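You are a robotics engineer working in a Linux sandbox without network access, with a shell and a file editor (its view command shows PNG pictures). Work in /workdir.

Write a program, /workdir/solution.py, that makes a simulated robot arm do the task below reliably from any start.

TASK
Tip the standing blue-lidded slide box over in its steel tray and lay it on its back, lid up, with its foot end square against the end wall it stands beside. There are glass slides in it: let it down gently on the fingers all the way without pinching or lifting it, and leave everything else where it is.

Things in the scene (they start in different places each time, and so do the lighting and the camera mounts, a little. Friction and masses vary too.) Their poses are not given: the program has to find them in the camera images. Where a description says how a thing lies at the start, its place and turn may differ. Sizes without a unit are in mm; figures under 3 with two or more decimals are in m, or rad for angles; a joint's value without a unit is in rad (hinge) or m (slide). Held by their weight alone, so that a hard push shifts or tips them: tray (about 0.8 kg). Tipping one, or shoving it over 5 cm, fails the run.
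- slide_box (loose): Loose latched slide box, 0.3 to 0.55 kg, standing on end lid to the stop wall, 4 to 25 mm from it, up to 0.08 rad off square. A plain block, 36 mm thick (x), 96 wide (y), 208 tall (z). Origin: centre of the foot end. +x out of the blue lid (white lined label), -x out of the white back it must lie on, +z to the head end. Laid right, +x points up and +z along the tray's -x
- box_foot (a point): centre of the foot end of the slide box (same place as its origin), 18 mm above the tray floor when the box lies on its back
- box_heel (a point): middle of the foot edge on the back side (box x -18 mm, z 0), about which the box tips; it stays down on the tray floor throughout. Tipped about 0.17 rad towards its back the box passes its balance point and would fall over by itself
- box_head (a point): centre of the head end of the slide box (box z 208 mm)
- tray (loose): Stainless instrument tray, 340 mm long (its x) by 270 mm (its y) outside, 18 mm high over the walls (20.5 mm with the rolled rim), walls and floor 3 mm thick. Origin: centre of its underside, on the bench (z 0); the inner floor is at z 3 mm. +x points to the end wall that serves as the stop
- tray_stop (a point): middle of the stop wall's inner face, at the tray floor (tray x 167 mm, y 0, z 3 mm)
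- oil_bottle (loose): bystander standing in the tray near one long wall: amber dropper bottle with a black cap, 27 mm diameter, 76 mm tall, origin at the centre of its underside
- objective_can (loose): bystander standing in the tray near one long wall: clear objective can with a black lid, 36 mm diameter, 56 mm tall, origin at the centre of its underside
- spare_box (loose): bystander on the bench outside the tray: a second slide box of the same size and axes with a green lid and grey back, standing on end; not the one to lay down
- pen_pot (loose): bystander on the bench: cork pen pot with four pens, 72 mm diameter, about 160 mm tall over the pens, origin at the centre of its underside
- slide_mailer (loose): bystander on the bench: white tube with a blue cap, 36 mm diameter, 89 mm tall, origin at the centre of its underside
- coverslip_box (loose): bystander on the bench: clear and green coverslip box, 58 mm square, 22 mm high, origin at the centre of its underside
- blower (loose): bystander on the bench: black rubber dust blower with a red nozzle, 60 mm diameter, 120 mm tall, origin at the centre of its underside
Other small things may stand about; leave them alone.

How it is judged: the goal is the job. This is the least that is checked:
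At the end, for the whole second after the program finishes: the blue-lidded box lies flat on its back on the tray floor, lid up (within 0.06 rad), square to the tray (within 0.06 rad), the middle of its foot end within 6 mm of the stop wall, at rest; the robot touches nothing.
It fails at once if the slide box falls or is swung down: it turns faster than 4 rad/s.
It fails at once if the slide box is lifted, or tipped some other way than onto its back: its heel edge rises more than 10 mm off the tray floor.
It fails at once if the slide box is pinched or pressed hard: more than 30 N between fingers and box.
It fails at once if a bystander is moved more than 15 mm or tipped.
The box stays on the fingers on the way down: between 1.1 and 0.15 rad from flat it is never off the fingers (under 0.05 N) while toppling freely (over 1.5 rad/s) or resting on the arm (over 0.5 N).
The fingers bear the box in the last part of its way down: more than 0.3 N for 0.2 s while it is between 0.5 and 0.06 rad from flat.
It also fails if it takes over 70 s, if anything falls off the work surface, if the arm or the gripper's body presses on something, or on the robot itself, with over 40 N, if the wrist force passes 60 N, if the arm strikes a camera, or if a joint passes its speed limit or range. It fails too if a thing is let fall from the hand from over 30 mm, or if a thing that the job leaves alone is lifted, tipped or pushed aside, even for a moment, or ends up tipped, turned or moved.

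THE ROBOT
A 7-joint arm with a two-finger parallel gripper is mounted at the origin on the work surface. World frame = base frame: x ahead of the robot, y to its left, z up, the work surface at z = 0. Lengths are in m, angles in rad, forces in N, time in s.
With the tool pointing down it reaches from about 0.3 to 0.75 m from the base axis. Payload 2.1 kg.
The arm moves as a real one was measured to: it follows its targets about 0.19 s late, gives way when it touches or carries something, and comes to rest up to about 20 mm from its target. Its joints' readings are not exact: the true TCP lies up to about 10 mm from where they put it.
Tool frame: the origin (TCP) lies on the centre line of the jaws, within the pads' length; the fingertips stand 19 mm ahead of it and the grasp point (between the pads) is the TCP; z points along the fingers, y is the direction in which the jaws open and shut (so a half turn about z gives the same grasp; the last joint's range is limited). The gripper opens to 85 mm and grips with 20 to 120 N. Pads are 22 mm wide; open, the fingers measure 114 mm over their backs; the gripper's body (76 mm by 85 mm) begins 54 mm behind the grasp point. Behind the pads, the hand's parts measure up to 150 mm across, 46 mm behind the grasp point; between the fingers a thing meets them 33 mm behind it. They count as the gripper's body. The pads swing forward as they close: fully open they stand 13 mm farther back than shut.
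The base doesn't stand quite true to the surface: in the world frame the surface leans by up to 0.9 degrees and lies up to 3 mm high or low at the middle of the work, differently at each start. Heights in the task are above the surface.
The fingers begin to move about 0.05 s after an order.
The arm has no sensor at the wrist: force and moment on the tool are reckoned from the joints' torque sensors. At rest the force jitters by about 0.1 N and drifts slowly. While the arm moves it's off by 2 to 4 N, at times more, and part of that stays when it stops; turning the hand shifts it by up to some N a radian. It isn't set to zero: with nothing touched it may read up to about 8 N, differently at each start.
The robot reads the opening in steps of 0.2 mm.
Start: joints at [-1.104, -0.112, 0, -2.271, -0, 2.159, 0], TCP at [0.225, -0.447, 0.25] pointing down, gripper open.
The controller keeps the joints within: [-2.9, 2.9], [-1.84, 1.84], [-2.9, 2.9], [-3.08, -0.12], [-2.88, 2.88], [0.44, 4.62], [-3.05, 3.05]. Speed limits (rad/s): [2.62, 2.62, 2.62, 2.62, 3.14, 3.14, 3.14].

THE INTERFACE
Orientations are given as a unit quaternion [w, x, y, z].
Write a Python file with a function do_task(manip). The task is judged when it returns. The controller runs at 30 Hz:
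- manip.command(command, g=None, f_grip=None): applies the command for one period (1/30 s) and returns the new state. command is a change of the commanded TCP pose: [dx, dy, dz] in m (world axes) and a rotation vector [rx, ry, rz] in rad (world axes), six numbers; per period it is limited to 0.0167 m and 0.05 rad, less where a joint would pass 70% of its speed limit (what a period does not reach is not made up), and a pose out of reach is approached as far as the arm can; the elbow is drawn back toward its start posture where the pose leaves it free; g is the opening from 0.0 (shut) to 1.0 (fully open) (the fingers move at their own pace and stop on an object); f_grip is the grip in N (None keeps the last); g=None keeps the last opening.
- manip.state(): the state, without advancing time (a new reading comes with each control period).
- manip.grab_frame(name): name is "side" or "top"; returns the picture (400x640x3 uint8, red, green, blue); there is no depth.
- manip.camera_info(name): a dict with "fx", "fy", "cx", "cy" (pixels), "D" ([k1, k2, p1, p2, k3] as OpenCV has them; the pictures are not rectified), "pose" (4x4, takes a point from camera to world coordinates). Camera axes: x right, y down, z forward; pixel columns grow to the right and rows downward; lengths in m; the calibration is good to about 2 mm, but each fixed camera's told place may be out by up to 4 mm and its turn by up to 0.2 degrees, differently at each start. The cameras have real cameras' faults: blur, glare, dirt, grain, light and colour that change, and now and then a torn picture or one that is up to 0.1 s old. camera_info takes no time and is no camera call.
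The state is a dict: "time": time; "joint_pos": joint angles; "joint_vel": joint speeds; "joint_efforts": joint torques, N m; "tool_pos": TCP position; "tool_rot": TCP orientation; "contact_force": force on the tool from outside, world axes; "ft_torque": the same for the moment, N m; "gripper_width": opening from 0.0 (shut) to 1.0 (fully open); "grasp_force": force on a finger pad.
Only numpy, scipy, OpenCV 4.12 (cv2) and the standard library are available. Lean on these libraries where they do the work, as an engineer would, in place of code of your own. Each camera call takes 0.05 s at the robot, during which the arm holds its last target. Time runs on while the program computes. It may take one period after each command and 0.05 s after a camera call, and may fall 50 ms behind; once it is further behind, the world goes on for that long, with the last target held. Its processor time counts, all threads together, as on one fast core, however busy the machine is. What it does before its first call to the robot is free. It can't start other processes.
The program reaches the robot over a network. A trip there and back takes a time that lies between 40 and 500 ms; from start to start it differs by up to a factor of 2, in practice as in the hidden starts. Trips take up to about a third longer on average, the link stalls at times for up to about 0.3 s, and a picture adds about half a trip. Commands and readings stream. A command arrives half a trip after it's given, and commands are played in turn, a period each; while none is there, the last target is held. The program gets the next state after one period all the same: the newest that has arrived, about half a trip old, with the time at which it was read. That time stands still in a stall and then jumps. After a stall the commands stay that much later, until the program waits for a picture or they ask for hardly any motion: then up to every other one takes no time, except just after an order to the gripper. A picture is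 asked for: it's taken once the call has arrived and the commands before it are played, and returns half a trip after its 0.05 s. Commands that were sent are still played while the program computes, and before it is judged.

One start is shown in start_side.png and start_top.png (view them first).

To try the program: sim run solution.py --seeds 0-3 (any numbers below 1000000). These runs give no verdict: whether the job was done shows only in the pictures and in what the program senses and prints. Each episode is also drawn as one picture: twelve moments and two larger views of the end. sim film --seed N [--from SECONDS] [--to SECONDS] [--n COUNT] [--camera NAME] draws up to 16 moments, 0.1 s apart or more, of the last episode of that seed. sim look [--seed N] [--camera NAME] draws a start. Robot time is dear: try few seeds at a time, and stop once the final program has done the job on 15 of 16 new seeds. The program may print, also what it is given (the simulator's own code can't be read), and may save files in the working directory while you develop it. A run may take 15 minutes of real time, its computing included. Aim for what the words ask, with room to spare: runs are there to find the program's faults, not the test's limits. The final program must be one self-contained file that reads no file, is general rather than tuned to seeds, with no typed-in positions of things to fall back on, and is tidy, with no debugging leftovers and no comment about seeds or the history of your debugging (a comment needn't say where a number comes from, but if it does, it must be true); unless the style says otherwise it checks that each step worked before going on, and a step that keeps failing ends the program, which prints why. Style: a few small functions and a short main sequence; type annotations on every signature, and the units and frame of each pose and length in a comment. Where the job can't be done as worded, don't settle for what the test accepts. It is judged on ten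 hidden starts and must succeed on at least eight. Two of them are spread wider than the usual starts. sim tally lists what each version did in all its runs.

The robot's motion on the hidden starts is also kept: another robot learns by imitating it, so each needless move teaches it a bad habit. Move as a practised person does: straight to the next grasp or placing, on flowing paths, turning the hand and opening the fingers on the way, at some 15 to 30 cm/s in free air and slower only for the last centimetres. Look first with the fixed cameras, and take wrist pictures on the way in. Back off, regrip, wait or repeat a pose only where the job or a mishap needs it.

View /workdir/start_side.png

View /workdir/start_top.png

```bash
cd /workdir; ls -la; sim --help; sim run --help; sim look --help; sim film --help; nproc; python3 -V
```

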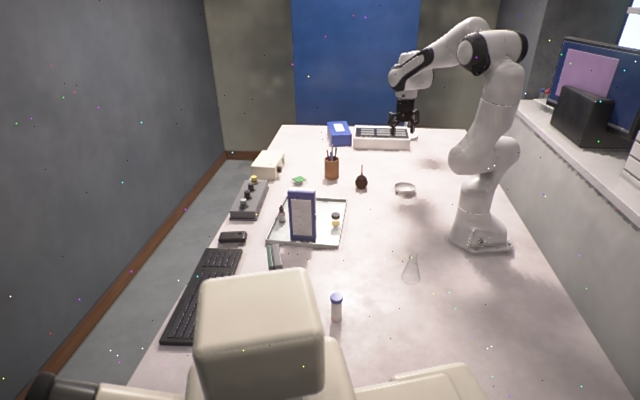

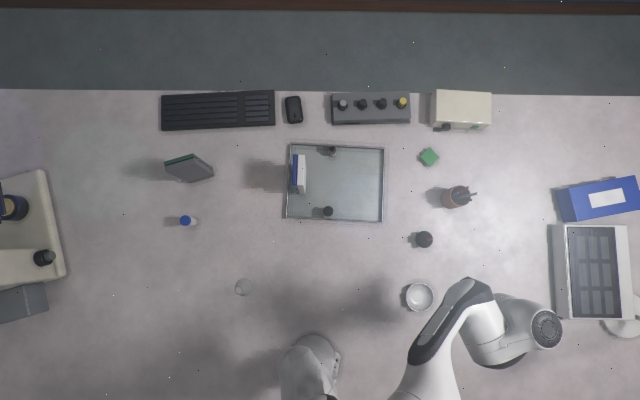

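```text
total 512
drwxr-xr-x  3 agent agent   4096 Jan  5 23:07 .
drwxr-xr-x 23 root  root    4096 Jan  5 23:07 ..
drwxr-xr-x  2 agent agent   4096 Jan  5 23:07 pics
-rw-r--r--  1 agent agent 249828 Jan  1  1970 start_side.png
-rw-r--r--  1 agent agent 261907 Jan  1  1970 start_top.png
usage: sim [-h] {run,look,film,tally} ...

positional arguments:
  {run,look,film,tally}

options:
  -h, --help            show this help message and exit
usage: sim run [-h] [--seeds SEEDS] [--film] program

positional arguments:
  program

options:
  -h, --help     show this help message and exit
  --seeds SEEDS
  --film
usage: sim look [-h] [--seed SEED] [--camera CAMERA]

options:
  -h, --help       show this help message and exit
  --seed SEED
  --camera CAMERA
usage: sim film [-h] [--seed SEED] [--from START] [--to STOP] [--n N]
                [--camera CAMERA]

options:
  -h, --help       show this help message and exit
  --seed SEED
  --from START
  --to STOP
  --n N
  --camera CAMERA
4
Python 3.13.15
```

```bash
cd /workdir; mkdir -p data; cat > cap.py <<'E'
import numpy as np, pickle, time, os
def do_task(manip):
    d={'state':manip.state()}
    for n in ('side','top'):
        d[n+'_info']=manip.camera_info(n)
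        d[n]=[manip.grab_frame(n) for _ in range(3)]
    d['state2']=manip.state()
    k=len(os.listdir('data'))
    f='data/cap_%d.pkl'%(time.time()*1000)
    pickle.dump(d,open(f,'wb'))
    print(f,d['state'],d['state2']['time'],d['side_info'],d['top_info'])
E
time sim run cap.py --seeds 0; ls data pics; sim look --seed 1; sim tally
```

```text
seed 0: ran (2.05 s)
  peaks (forces smoothed over 0.04 s; joint_speed as a share of its limit): {'wrist_N': 0.04, 'joint_speed': 0.0}
  printed:
    data/cap_1799213671611.pkl {'time': 0.0, 'joint_pos': array([-1.10401330e+00, -1.07323184e-01,  2.58974611e-05, -2.27054023e+00,
           -1.75243398e-07,  2.15917044e+00,  2.56744874e-05]), 'joint_vel': array([-7.59838088e-04, -9.32729129e-05, -5.25881131e-04,  1.89050466e-04,
            3.48612622e-04,  1.22486599e-03, -3.75893285e-04]), 'joint_efforts': array([ -1.09922734, -28.51962333,  -1.18987845,  24.607163  ,
             0.45050546,   2.91378206,   0.04924206]), 'tool_pos': array([ 0.22490507, -0.44627823,  0.24829196]), 'tool_rot': array([-0.00105972,  0.85147226, -0.52439575, -0.00172358]), 'contact_force': array([ 1.39120466,  1.4467954 , -2.34510455]), 'ft_torque': array([ 0.21429921, -0.12199963,  0.05110916]), 'grasp_force': 0.0, 'gripper_width': 1.0007259953161591} 0.7167 {'fx': 390.29, 'fy': 389.74, 'cx': 325.39, 'cy': 200.27, 'D': array([-0.05142,  0.05872, -0.00047,  0.00085, -0.01933]), 'pose': array([[-0.99020846, -0.08166074,  0.11321981,  0.38777163],
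           [-0.1387205 ,  0.4848917 , -0.86350256,  1.19961651],
           [ 0.01561491, -0.87075345, -0.49147188,  0.83209391],
           [ 0.        ,  0.        ,  0.        ,  1.        ]])} {'fx': 361.7583333333334, 'fy': 361.30833333333334, 'cx': 316.23333333333335, 'cy': 201.14999999999998, 'D': array([-0.05518,  0.06231, -0.00017,  0.00153, -0.02112]), 'pose': array([[-0.00590874, -0.99134724,  0.13113252,  0.39489646],
           [-0.99996308,  0.00667579,  0.00541057, -0.02053395],
           [-0.00623916, -0.13109571, -0.99135008,  1.27458636],
           [ 0.        ,  0.        ,  0.        ,  1.        ]])}
1 run
data:
cap_1799213671611.pkl

pics:
picture: /workdir/pics/look_1.png
version 1, cap.py: 1 runs, on seeds 0; peak wrist force 0 N, highest fall 0 mm, largest shift of a thing to be left alone 0 mm
The program as it stands hasn't run.

real	0m6.852s
user	0m0.030s
sys	0m0.008s
```

View /workdir/pics/look_1.png

```bash
cd /workdir; ls pics; python3 -c "
import cv2;print(cv2.imread('pics/look_1.png').shape)"; sim look --seed 2 --camera top; ls pics; pip list 2>/dev/null
```

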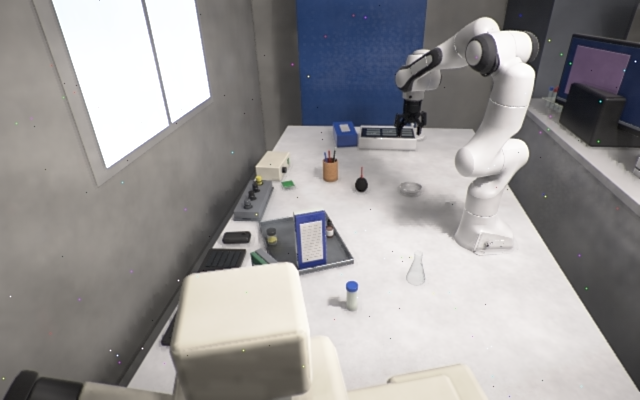

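```text
look_1.png
(400, 640, 3)
picture: /workdir/pics/look_2.png
look_1.png
look_2.png
```

```bash
cd /workdir; mkdir -p looks; for s in $(seq 0 23); do for c in top side; do sim look --seed $s --camera $c >/dev/null; cp pics/look_$s.png looks/${c}_$s.png; done; done
python3 -c "
import cv2,numpy as np
for c,sl in (('top',(slice(90,290),slice(150,470))),('side',(slice(130,330),slice(150,470)))):
  im=[cv2.putText(cv2.imread(f'looks/{c}_{s}.png')[sl].copy(),str(s),(5,20),0,.6,(0,0,255),2) for s in range(24)]
  cv2.imwrite(f'pics/all_{c}.png',np.vstack([np.hstack(im[i:i+4]) for i in range(0,24,4)]))
"
```

View /workdir/pics/all_top.png

View /workdir/pics/all_side.png

```text
cp: cannot stat 'pics/look_0.png': No such file or directory
cp: cannot stat 'pics/look_0.png': No such file or directory
[ WARN:0@0.008] global loadsave.cpp:275 findDecoder imread_('looks/top_0.png'): can't open/read file: check file path/integrity
Traceback (most recent call last):
  File "<string>", line 4, in <module>
    im=[cv2.putText(cv2.imread(f'looks/{c}_{s}.png')[sl].copy(),str(s),(5,20),0,.6,(0,0,255),2) for s in range(24)]
                    ~~~~~~~~~~~~~~~~~~~~~~~~~~~~~~~~^^^^
TypeError: 'NoneType' object is not subscriptable
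```

```text
The path /workdir/pics/all_top.png does not exist. Please provide a valid path.
```

```text
The path /workdir/pics/all_side.png does not exist. Please provide a valid path.
```

```bash
cd /workdir; sim look --seed 0; cp start_top.png looks/top_0.png; cp start_side.png looks/side_0.png
python3 -c "
import cv2,numpy as np
for c,sl in (('top',(slice(90,290),slice(150,470))),('side',(slice(130,330),slice(150,470)))):
  im=[cv2.putText(cv2.imread(f'looks/{c}_{s}.png')[sl].copy(),str(s),(5,20),0,.6,(0,0,255),2) for s in range(24)]
  cv2.imwrite(f'pics/all_{c}.png',np.vstack([np.hstack(im[i:i+4]) for i in range(0,24,4)]))
"
```

View /workdir/pics/all_top.png

View /workdir/pics/all_side.png

```text
picture: /workdir/pics/look_51.png
```

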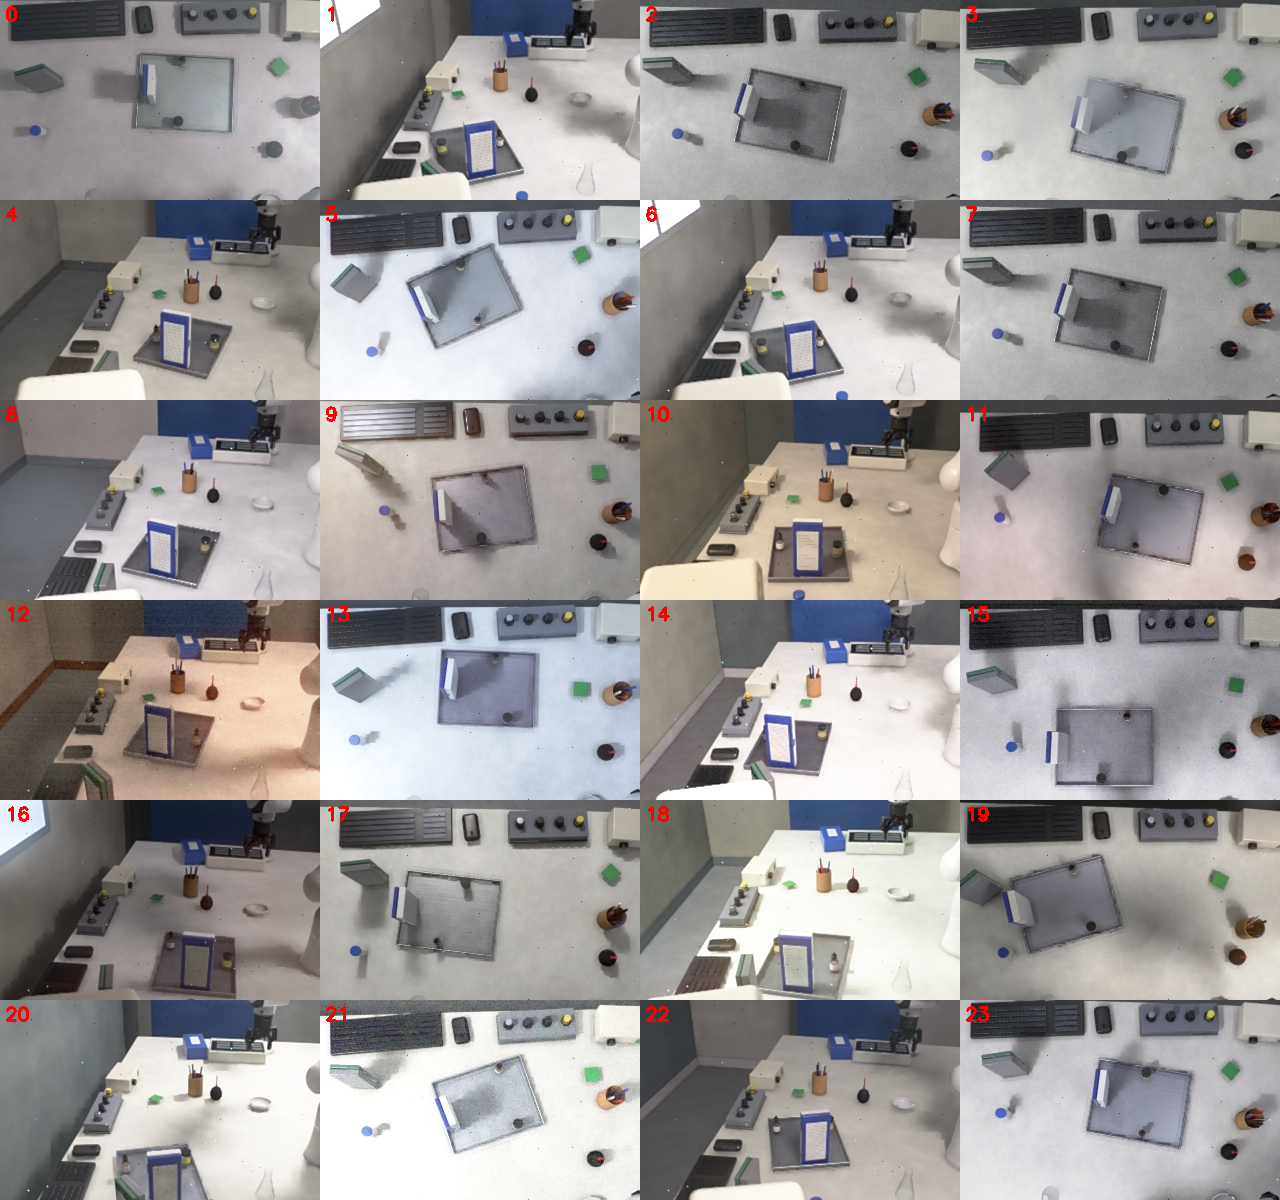

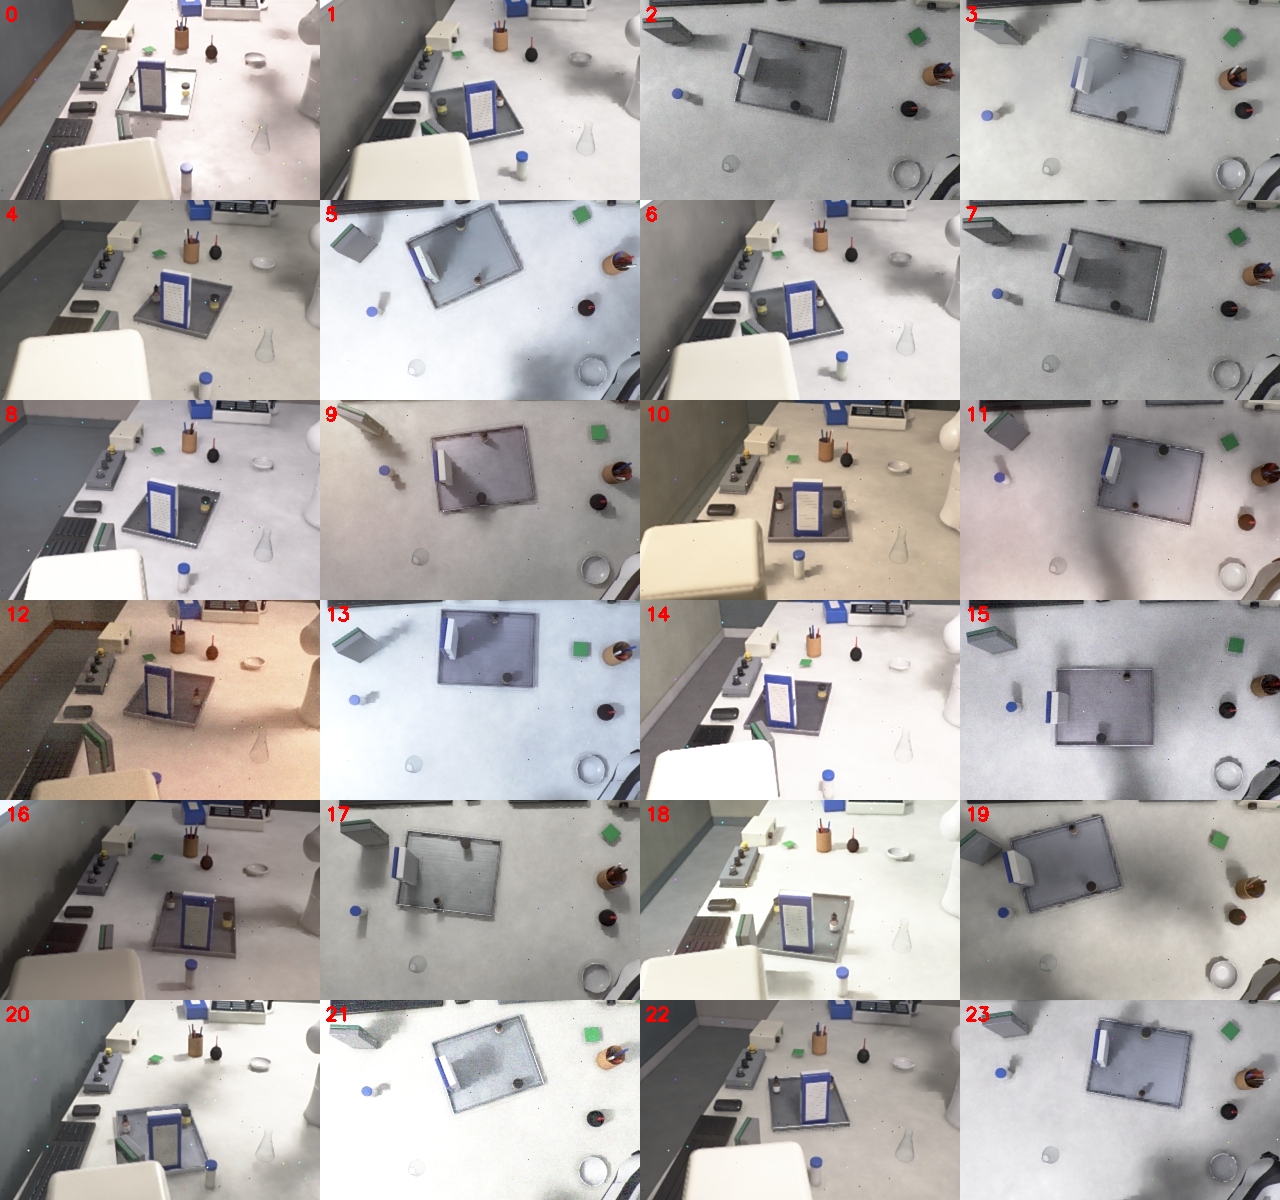

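```bash
cd /workdir; mv data/cap_*.pkl data/s0.pkl; sed -i 's/    print(f,d.*/    print(f,d["state2"]["time"],d["state"]["tool_pos"],d["side_info"]["pose"][:3,3],d["top_info"]["pose"][:3,3])/' cap.py
for s in 1 3 5 12 14 16 18 19 20 21 51; do sim run cap.py --seeds $s | grep data; mv data/cap_*.pkl data/s$s.pkl; done
python3 -c "import mujoco"; python3 -c "import matplotlib"
cat > zoom.py <<'E'
import cv2,numpy as np,pickle
S=[0,1,3,5,12,14,16,18,19,20,21,51]
for c,sl in (('top',(slice(120,270),slice(230,410))),('side',(slice(165,315),slice(215,395)))):
  im=[]
  for s in S:
    d=pickle.load(open(f'data/s{s}.pkl','rb'))
    i=cv2.resize(d[c][0][sl][...,::-1],None,fx=2.5,fy=2.5,interpolation=cv2.INTER_CUBIC)
    im.append(cv2.putText(i,str(s),(5,20),0,.6,(0,0,255),2))
  cv2.imwrite(f'pics/all_{c}.png',np.vstack([np.hstack(im[i:i+4]) for i in range(0,12,4)]))
E
python3 zoom.py
```

View /workdir/pics/all_top.png

View /workdir/pics/all_side.png

```text
    data/cap_1799213946465.pkl 0.725 [ 0.22490469 -0.44628255  0.24828355] [0.39742731 1.22174389 0.83416879] [3.95631609e-01 9.90863195e-04 1.29637000e+00]
    data/cap_1799213951503.pkl 0.6833 [ 0.22490917 -0.44628274  0.24829772] [0.35495064 1.22492205 0.8193971 ] [ 0.38316533 -0.00468507  1.29451989]
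    data/cap_1799213956509.pkl 0.9667 [ 0.22490458 -0.44626956  0.24827675] [0.3714318  1.2070511  0.85266985] [ 0.38880566 -0.00414913  1.28522874]
    data/cap_1799213961603.pkl 0.8083 [ 0.22490902 -0.44627961  0.24830125] [0.36292125 1.23023445 0.84092509] [0.38644631 0.01620007 1.28741451]
    data/cap_1799213966428.pkl 0.7667 [ 0.22488813 -0.44629324  0.24829967] [0.37329533 1.20794896 0.82912617] [0.40100941 0.00562397 1.29009148]
    data/cap_1799213971325.pkl 0.7417 [ 0.22491211 -0.44627564  0.24828484] [0.40679371 1.20115228 0.81936167] [ 0.39385011 -0.01409235  1.29882439]
    data/cap_1799213976018.pkl 0.9333 [ 0.22490133 -0.44627707  0.24829187] [0.36597953 1.21345286 0.85518439] [ 0.38238923 -0.01979524  1.2989447 ]
    data/cap_1799213980905.pkl 0.8583 [ 0.22489375 -0.44629058  0.24829706] [0.37763007 1.19948698 0.85131925] [ 0.40006434 -0.01809977  1.29256608]
    data/cap_1799213985660.pkl 0.8917 [ 0.22489695 -0.44627973  0.24830225] [0.36866316 1.20409913 0.81762156] [0.39924581 0.02959578 1.29810609]
    data/cap_1799213990598.pkl 0.9583 [ 0.22491013 -0.44628057  0.24829693] [0.39198365 1.22576023 0.83296336] [0.42754095 0.02523649 1.28524757]
    data/cap_1799213996610.pkl 0.825 [ 0.22491483 -0.44628027  0.24830994] [0.39502084 1.20891202 0.82216332] [0.40429997 0.02191688 1.29576951]
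Traceback (most recent call last):
  File "<string>", line 1, in <module>
    import matplotlib
ModuleNotFoundError: No module named 'matplotlib'
```

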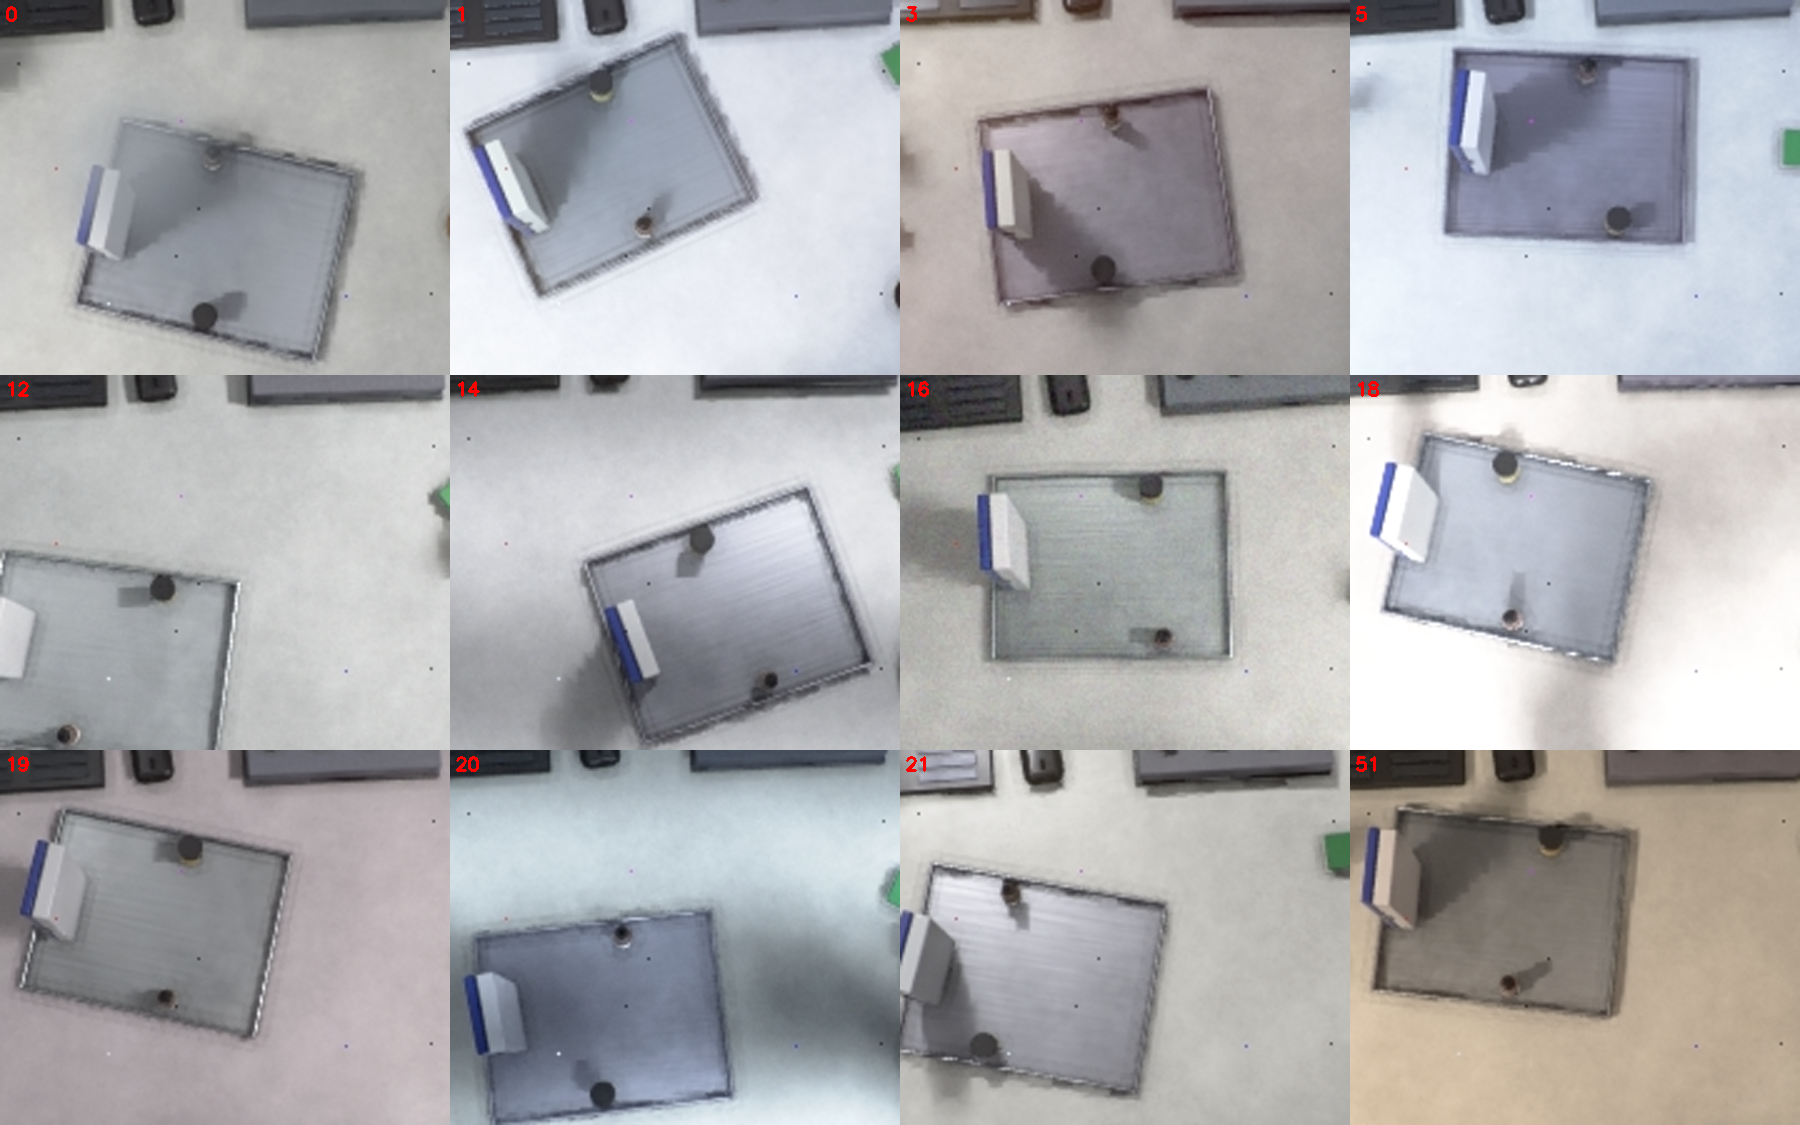

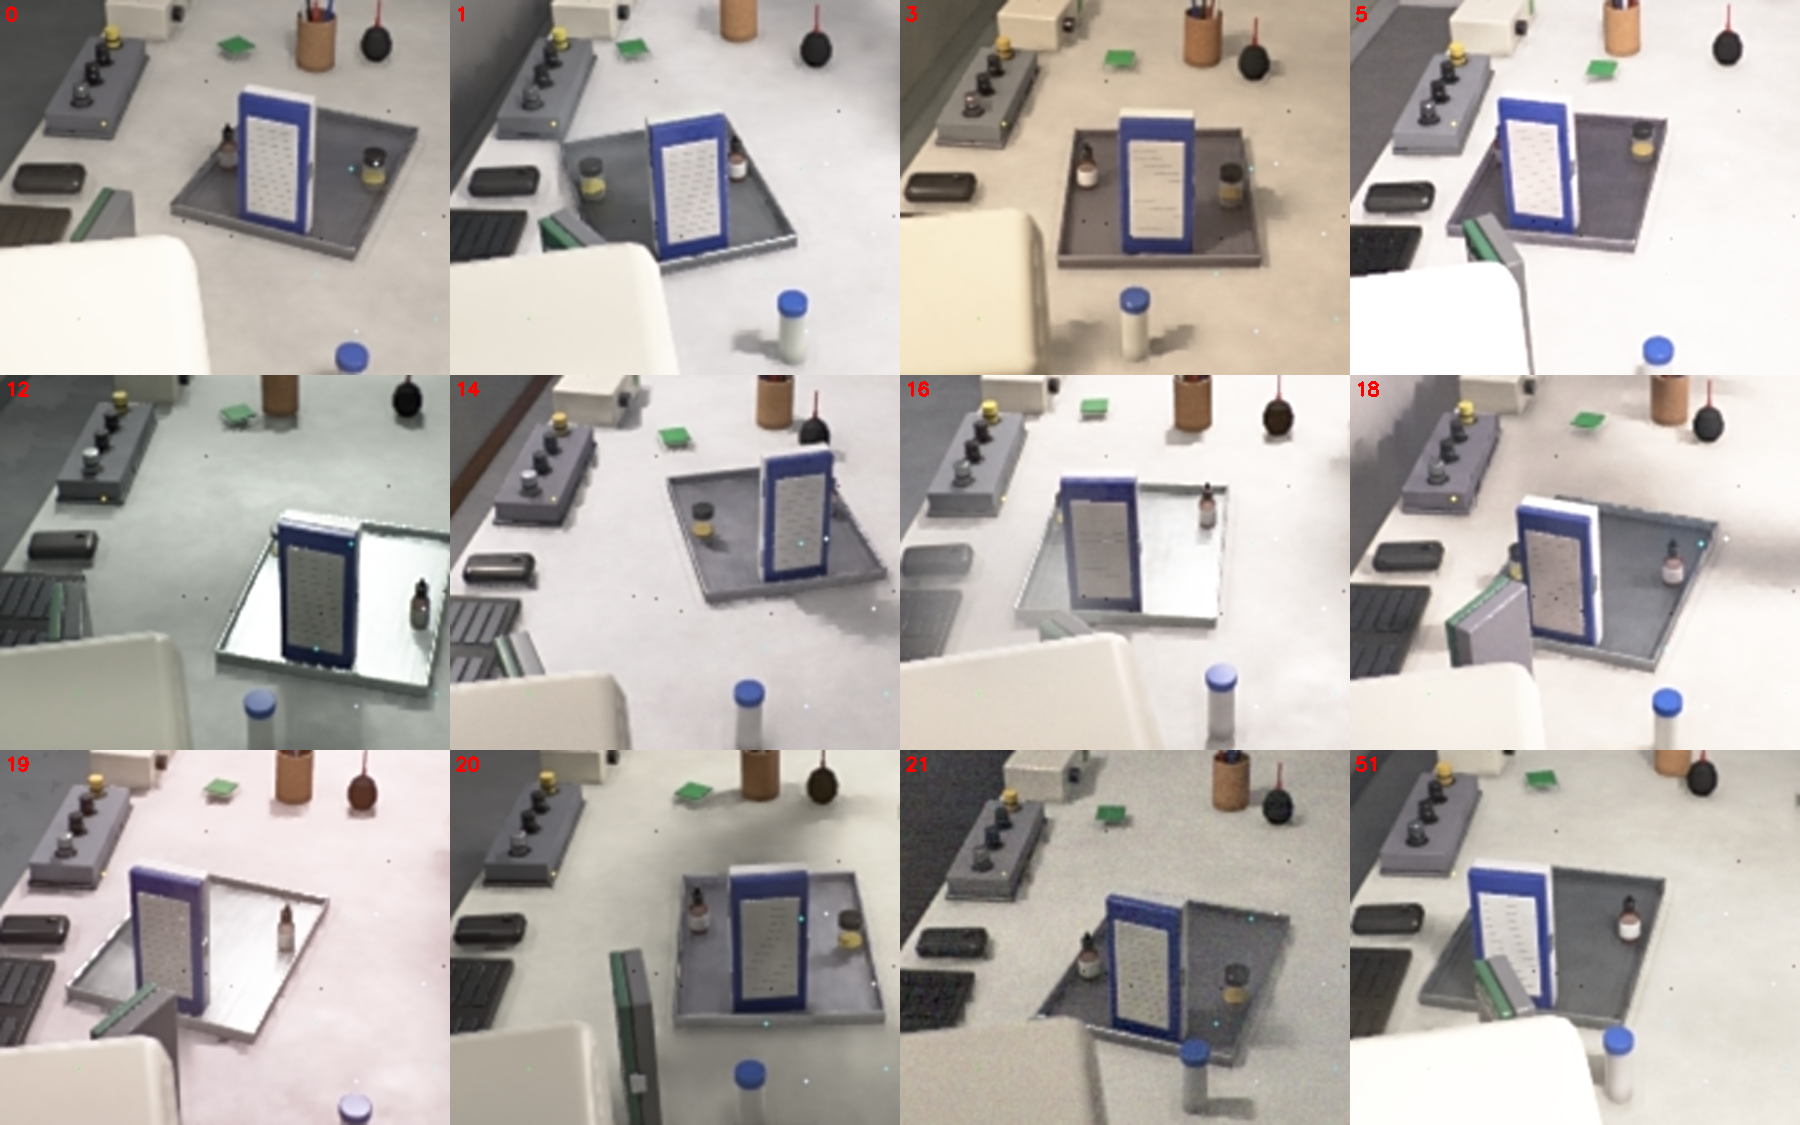

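```bash
cd /workdir; cat > vis0.py <<'E'
import cv2,numpy as np,pickle,time
from scipy import ndimage as ni
def project(info,P):
    T=np.linalg.inv(info['pose']); p=P@T[:3,:3].T+T[:3,3]
    x,y=p[...,0]/p[...,2],p[...,1]/p[...,2]; k1,k2,p1,p2,k3=info['D']; r=x*x+y*y; f=1+r*(k1+r*(k2+r*k3))
    return np.stack([info['fx']*(x*f+2*p1*x*y+p2*(r+2*x*x))+info['cx'],info['fy']*(y*f+p1*(r+2*y*y)+2*p2*x*y)+info['cy']],-1).astype(np.float32)
def R(a): return np.array([[np.cos(a),-np.sin(a),0],[np.sin(a),np.cos(a),0],[0,0,1]])
def coarse(img,info):
    g=np.log(cv2.medianBlur(cv2.cvtColor(img,cv2.COLOR_RGB2GRAY),3).astype(np.float32)+10)
    st=.004;a=np.arange(-.42,.42,st);G=np.stack([*np.meshgrid(a,a),np.zeros((len(a),)*2)],-1);best=(-1,)
    for yaw in np.arange(0,np.pi,.03):
        P=G@R(yaw).T+[.55,0,.02]
        w=cv2.remap(g,project(info,P),None,cv2.INTER_LINEAR,borderMode=cv2.BORDER_REPLICATE)
        gx=cv2.blur(np.minimum(abs(cv2.Sobel(w,-1,1,0)),.6),(2,67));gy=cv2.blur(np.minimum(abs(cv2.Sobel(w,-1,0,1)),.6),(85,2))
        s=np.roll(gx,42,1)*np.roll(gx,-43,1)*np.roll(gy,33,0)*np.roll(gy,-34,0)
        i=np.unravel_index(s.argmax(),s.shape)
        if s[i]>best[0]: best=(s[i],P[i],yaw)
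    return best
if __name__=='__main__':
  out=[]
  for s in [0,1,3,5,12,14,16,18,19,20,21,51]:
    d=pickle.load(open(f'data/s{s}.pkl','rb'));t=time.time()
    b=coarse(d['top'][0],d['top_info']);print(s,b[0]**.25,b[1:],time.time()-t)
    xs=np.arange(-.2,.22,.001);ys=np.arange(-.16,.16,.001)
    G=np.stack([*np.meshgrid(xs,ys),np.zeros((len(ys),len(xs)))],-1)@R(b[2]).T+b[1]
    w=cv2.remap(d['top'][0],project(d['top_info'],G),None,cv2.INTER_CUBIC)[...,::-1].copy()
    for x in (30,370):
      for y in (25,295): cv2.drawMarker(w,(x,y),(0,0,255),markerSize=30)
    out.append(w)
  cv2.imwrite('pics/o.png',np.vstack([np.hstack(out[i:i+4]) for i in range(0,12,4)]))
E
python3 vis0.py
```

View /workdir/pics/o.png

```text
0 0.49722776 (array([ 0.51917564, -0.00947939,  0.02      ]), np.float64(1.3499999999999999)) 0.2005147933959961
1 0.5724513 (array([0.62056737, 0.07856364, 0.02      ]), np.float64(1.98)) 0.16202521324157715
3 0.520183 (array([0.5387463, 0.0183672, 0.02     ]), np.float64(1.74)) 0.16174745559692383
5 0.5753057 (array([ 0.63322368, -0.01392188,  0.02      ]), np.float64(1.5)) 0.1610565185546875
12 0.5082716 (array([0.44531848, 0.15497671, 0.02      ]), np.float64(1.44)) 0.15938973426818848
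14 0.5606601 (array([ 0.47417445, -0.09572087,  0.02      ]), np.float64(1.92)) 0.16731643676757812
16 0.5229555 (array([0.58937814, 0.0327622 , 0.02      ]), np.float64(1.5899999999999999)) 0.16217255592346191
18 0.5158319 (array([0.58239805, 0.08336886, 0.02      ]), np.float64(1.38)) 0.16279935836791992
19 0.54626054 (array([0.61220442, 0.07622736, 0.02      ]), np.float64(1.3499999999999999)) 0.1610705852508545
20 0.56639016 (array([0.45467715, 0.06198028, 0.02      ]), np.float64(1.68)) 0.1760396957397461
21 0.554597 (array([0.5305831 , 0.08930277, 0.02      ]), np.float64(1.38)) 0.18497633934020996
51 0.5538957 (array([0.62405453, 0.08296943, 0.02      ]), np.float64(1.5)) 0.1630539894104004
```

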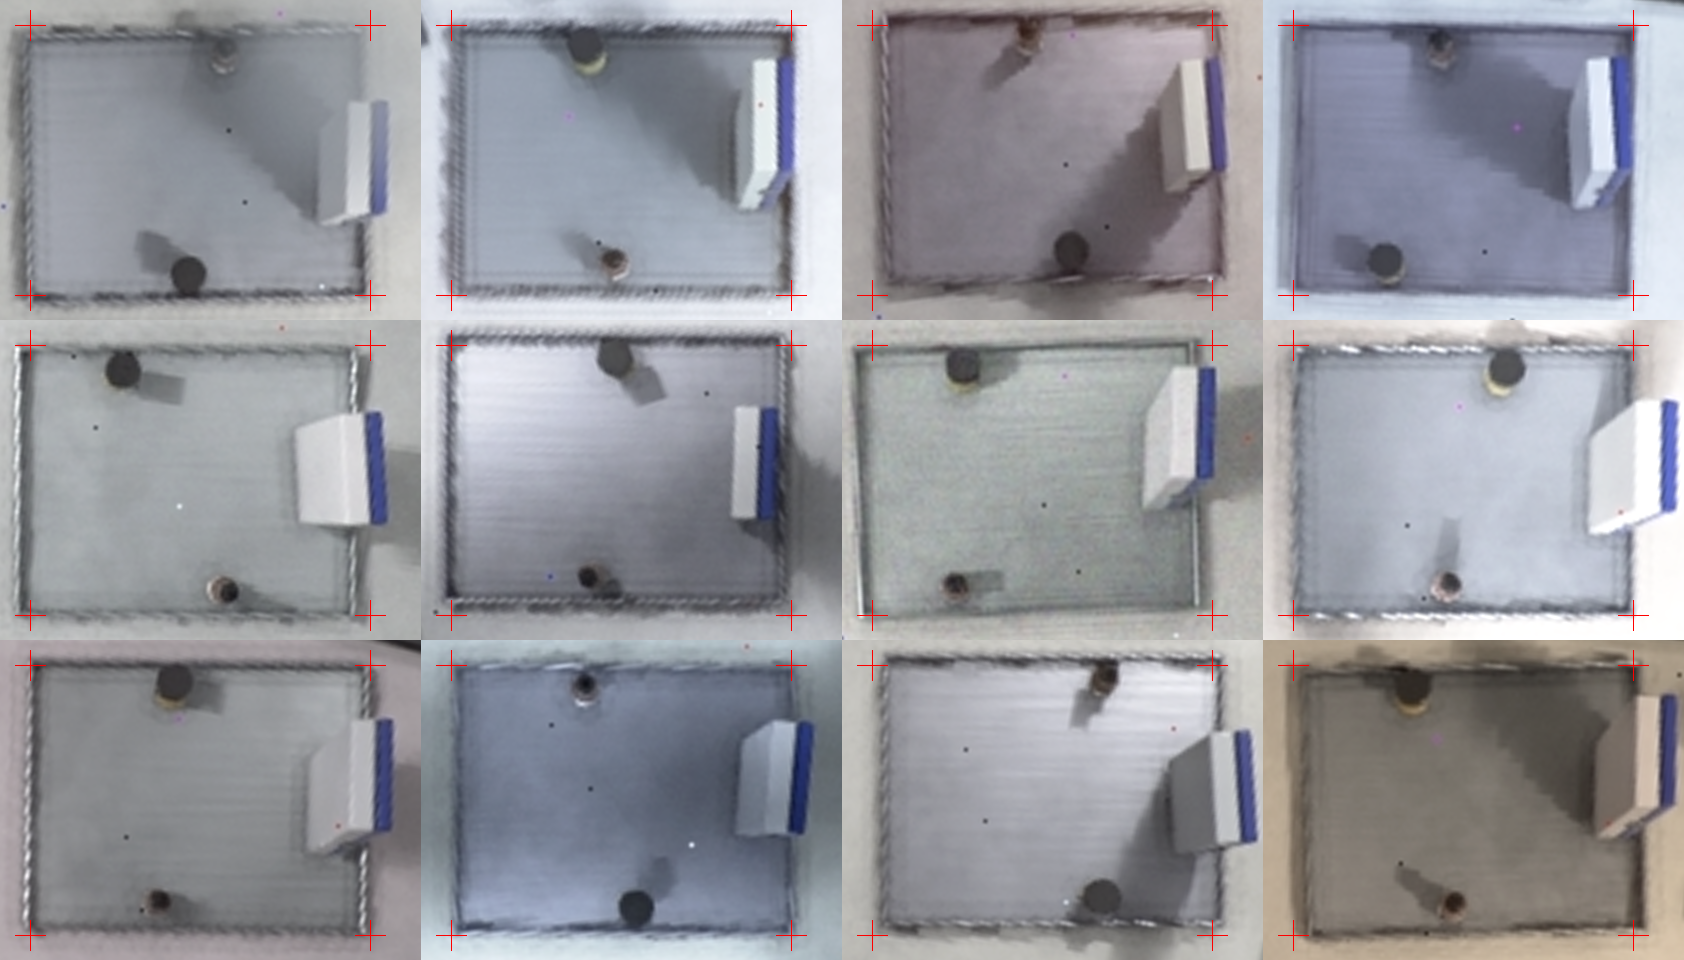

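```bash
cd /workdir; cat > vis1.py <<'E'
from vis0 import *
offs=np.arange(-.025,.0251,.001)
def strips(img,info,c,yaw):
    g=cv2.cvtColor(img,cv2.COLOR_RGB2GRAY).astype(np.float32); out=[]
    for k,(h,l) in enumerate([(.1685,.12),(.1335,.155)]*2):
        u,v=np.meshgrid(h+offs,np.linspace(-l,l,100))
        P=np.stack([u,v,0*u],-1)@R(yaw+k*np.pi/2).T+[c[0],c[1],.0195]
        w=cv2.remap(g,project(info,P),None,cv2.INTER_CUBIC)
        out.append(w)
    return np.array(out)
rows=[]
for s in [0,1,3,5,12,14,16,18,19,20,21,51]:
    d=pickle.load(open(f'data/s{s}.pkl','rb'))
    _,c,y=coarse(d['top'][0],d['top_info'])
    ys=y+np.arange(-.06,.06,.003)
    e=[(np.diff(strips(d['top'][0],d['top_info'],c,a).mean(1),2)**2).sum() for a in ys]
    y=ys[np.argmax(e)]; print(s,y)
    row=[]
    for cam in('top','side'):
      for w in strips(d[cam][0],d[cam+'_info'],c,y):
        p=np.sort(w,0)[15:-15].mean(0) ; im=cv2.cvtColor(cv2.resize(np.clip(w,0,255).astype(np.uint8),(204,100)),cv2.COLOR_GRAY2BGR)
        cv2.polylines(im,[np.int32(np.c_[np.arange(51)*4+2,95-90*(p-p.min())/np.ptp(p)])],0,(0,0,255)); im[:,0]=0;im[0]=0
        row.append(im)
    rows.append(np.hstack(row))
cv2.imwrite('pics/o.png',np.vstack(rows))
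E
python3 vis1.py
```

View /workdir/pics/o.png

```text
0 1.3319999999999999
1 1.986
3 1.728
5 1.518
12 1.443
14 1.926
16 1.5659999999999998
18 1.377
19 1.365
20 1.686
21 1.38
51 1.473
```

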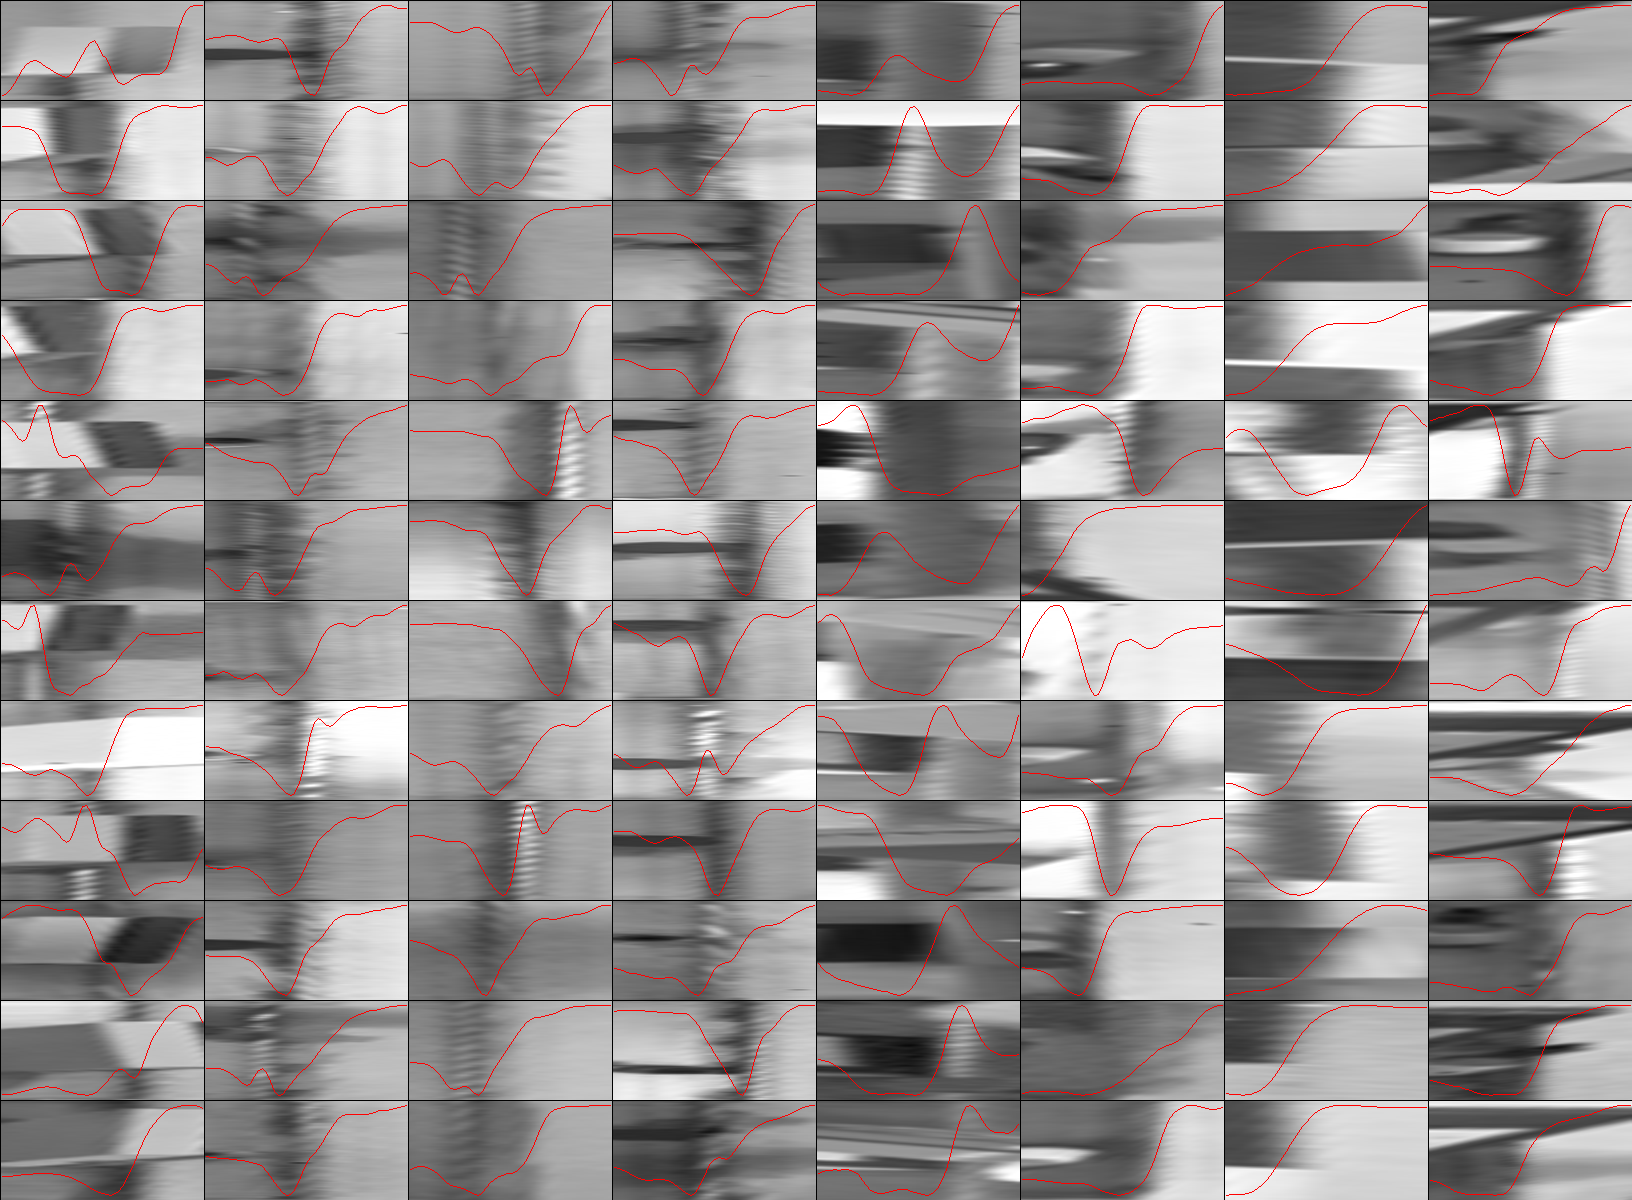

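```bash
cd /workdir; cat > vis2.py <<'E'
from vis0 import *
from scipy.optimize import minimize
def blue(img):
    f=img.astype(np.float32); return cv2.GaussianBlur(f[...,2]-(f[...,0]+f[...,1])/2,(0,0),.6)
def samp(im,info,P):
    uv=project(info,P); return ni.map_coordinates(im,[uv[...,1],uv[...,0]],order=1,mode='nearest')
def edge(a,b,n,k=16):
    p=np.linspace(a,b,k);n=np.array(n)*.0035; return np.stack([p+n,p-n])
H=.208
top=np.concatenate([edge((.018,-.044,H),(.018,.044,H),(-1,0,0)),edge((.004,-.044,H),(.004,.044,H),(1,0,0)),edge((.007,.048,H),(.015,.048,H),(0,-1,0),4),edge((.007,-.048,H),(.015,-.048,H),(0,1,0),4)],1)
out=[];acc=[]
for s in [0,1,3,5,12,14,16,18,19,20,21,51]:
    d=pickle.load(open(f'data/s{s}.pkl','rb'))
    _,c,y=coarse(d['top'][0],d['top_info']);res=[]
    for k in range(3):
      b=blue(d['top'][k])
      def sc(p):
        v=samp(b,d['top_info'],top@R(p[2]*10).T+[p[0],p[1],.003]);return -(v[0]-v[1]).mean()
      c0=[np.r_[(R(y)@[u,v,0]+c)[:2],y/10] for u in np.arange(.105,.165,.004) for v in np.arange(-.08,.08,.008)]
      p0=min(c0,key=sc);r=minimize(sc,p0,method='Nelder-Mead',options=dict(initial_simplex=np.vstack([p0,p0+.003*np.eye(3)])));p=r.x;res.append(p)
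    print(s,np.round(p,4),np.round(np.ptp(res,0),4),round(p[2]*10-y,3),r.fun)
    ys=np.arange(-.07,.07,.0005);zs=np.arange(.25,-.02,-.0005);Y,Z=np.meshgrid(ys,zs)
    G=np.stack([0*Y+.018,Y,Z],-1)@R(p[2]*10).T+[p[0],p[1],.003]
    w=cv2.remap(d['side'][0],project(d['side_info'],G),None,cv2.INTER_CUBIC)[...,::-1].copy()
    cv2.rectangle(w,(44,84),(236,500),(0,0,255));out.append(w)
cv2.imwrite('pics/o.png',np.vstack([np.hstack(out[i:i+6]) for i in range(0,12,6)]))
E
python3 vis2.py
```

View /workdir/pics/o.png

```text
0 [0.5332 0.127  0.1365] [0.0003 0.     0.0002] 0.015 -19.588512420654297
1 [0.57   0.2013 0.1968] [0.     0.     0.0001] -0.012 -41.066802978515625
3 [0.5305 0.1572 0.168 ] [0.0001 0.     0.    ] -0.06 -31.14919662475586
5 [0.6439 0.109  0.1441] [0.0001 0.     0.    ] -0.059 -39.16355514526367
12 [0.4644 0.2704 0.1382] [0.0001 0.     0.0002] -0.058 -38.62626266479492
14 [0.438  0.0315 0.196 ] [0.0002 0.     0.    ] 0.04 -31.91461181640625
16 [0.6065 0.1555 0.1619] [0.0005 0.0001 0.0003] 0.029 -39.02916717529297
18 [0.6036 0.2253 0.1395] [0.     0.     0.0001] 0.015 -65.1213150024414
19 [0.6331 0.1994 0.1367] [0.0002 0.     0.0001] 0.017 -30.900585174560547
20 [0.4501 0.2005 0.1762] [0.0006 0.0007 0.0008] 0.082 -40.69950866699219
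21 [0.5567 0.2372 0.132 ] [0.0001 0.     0.    ] -0.06 -36.467002868652344
51 [0.644  0.2342 0.1515] [0.0002 0.     0.    ] 0.015 -42.57773971557617
```

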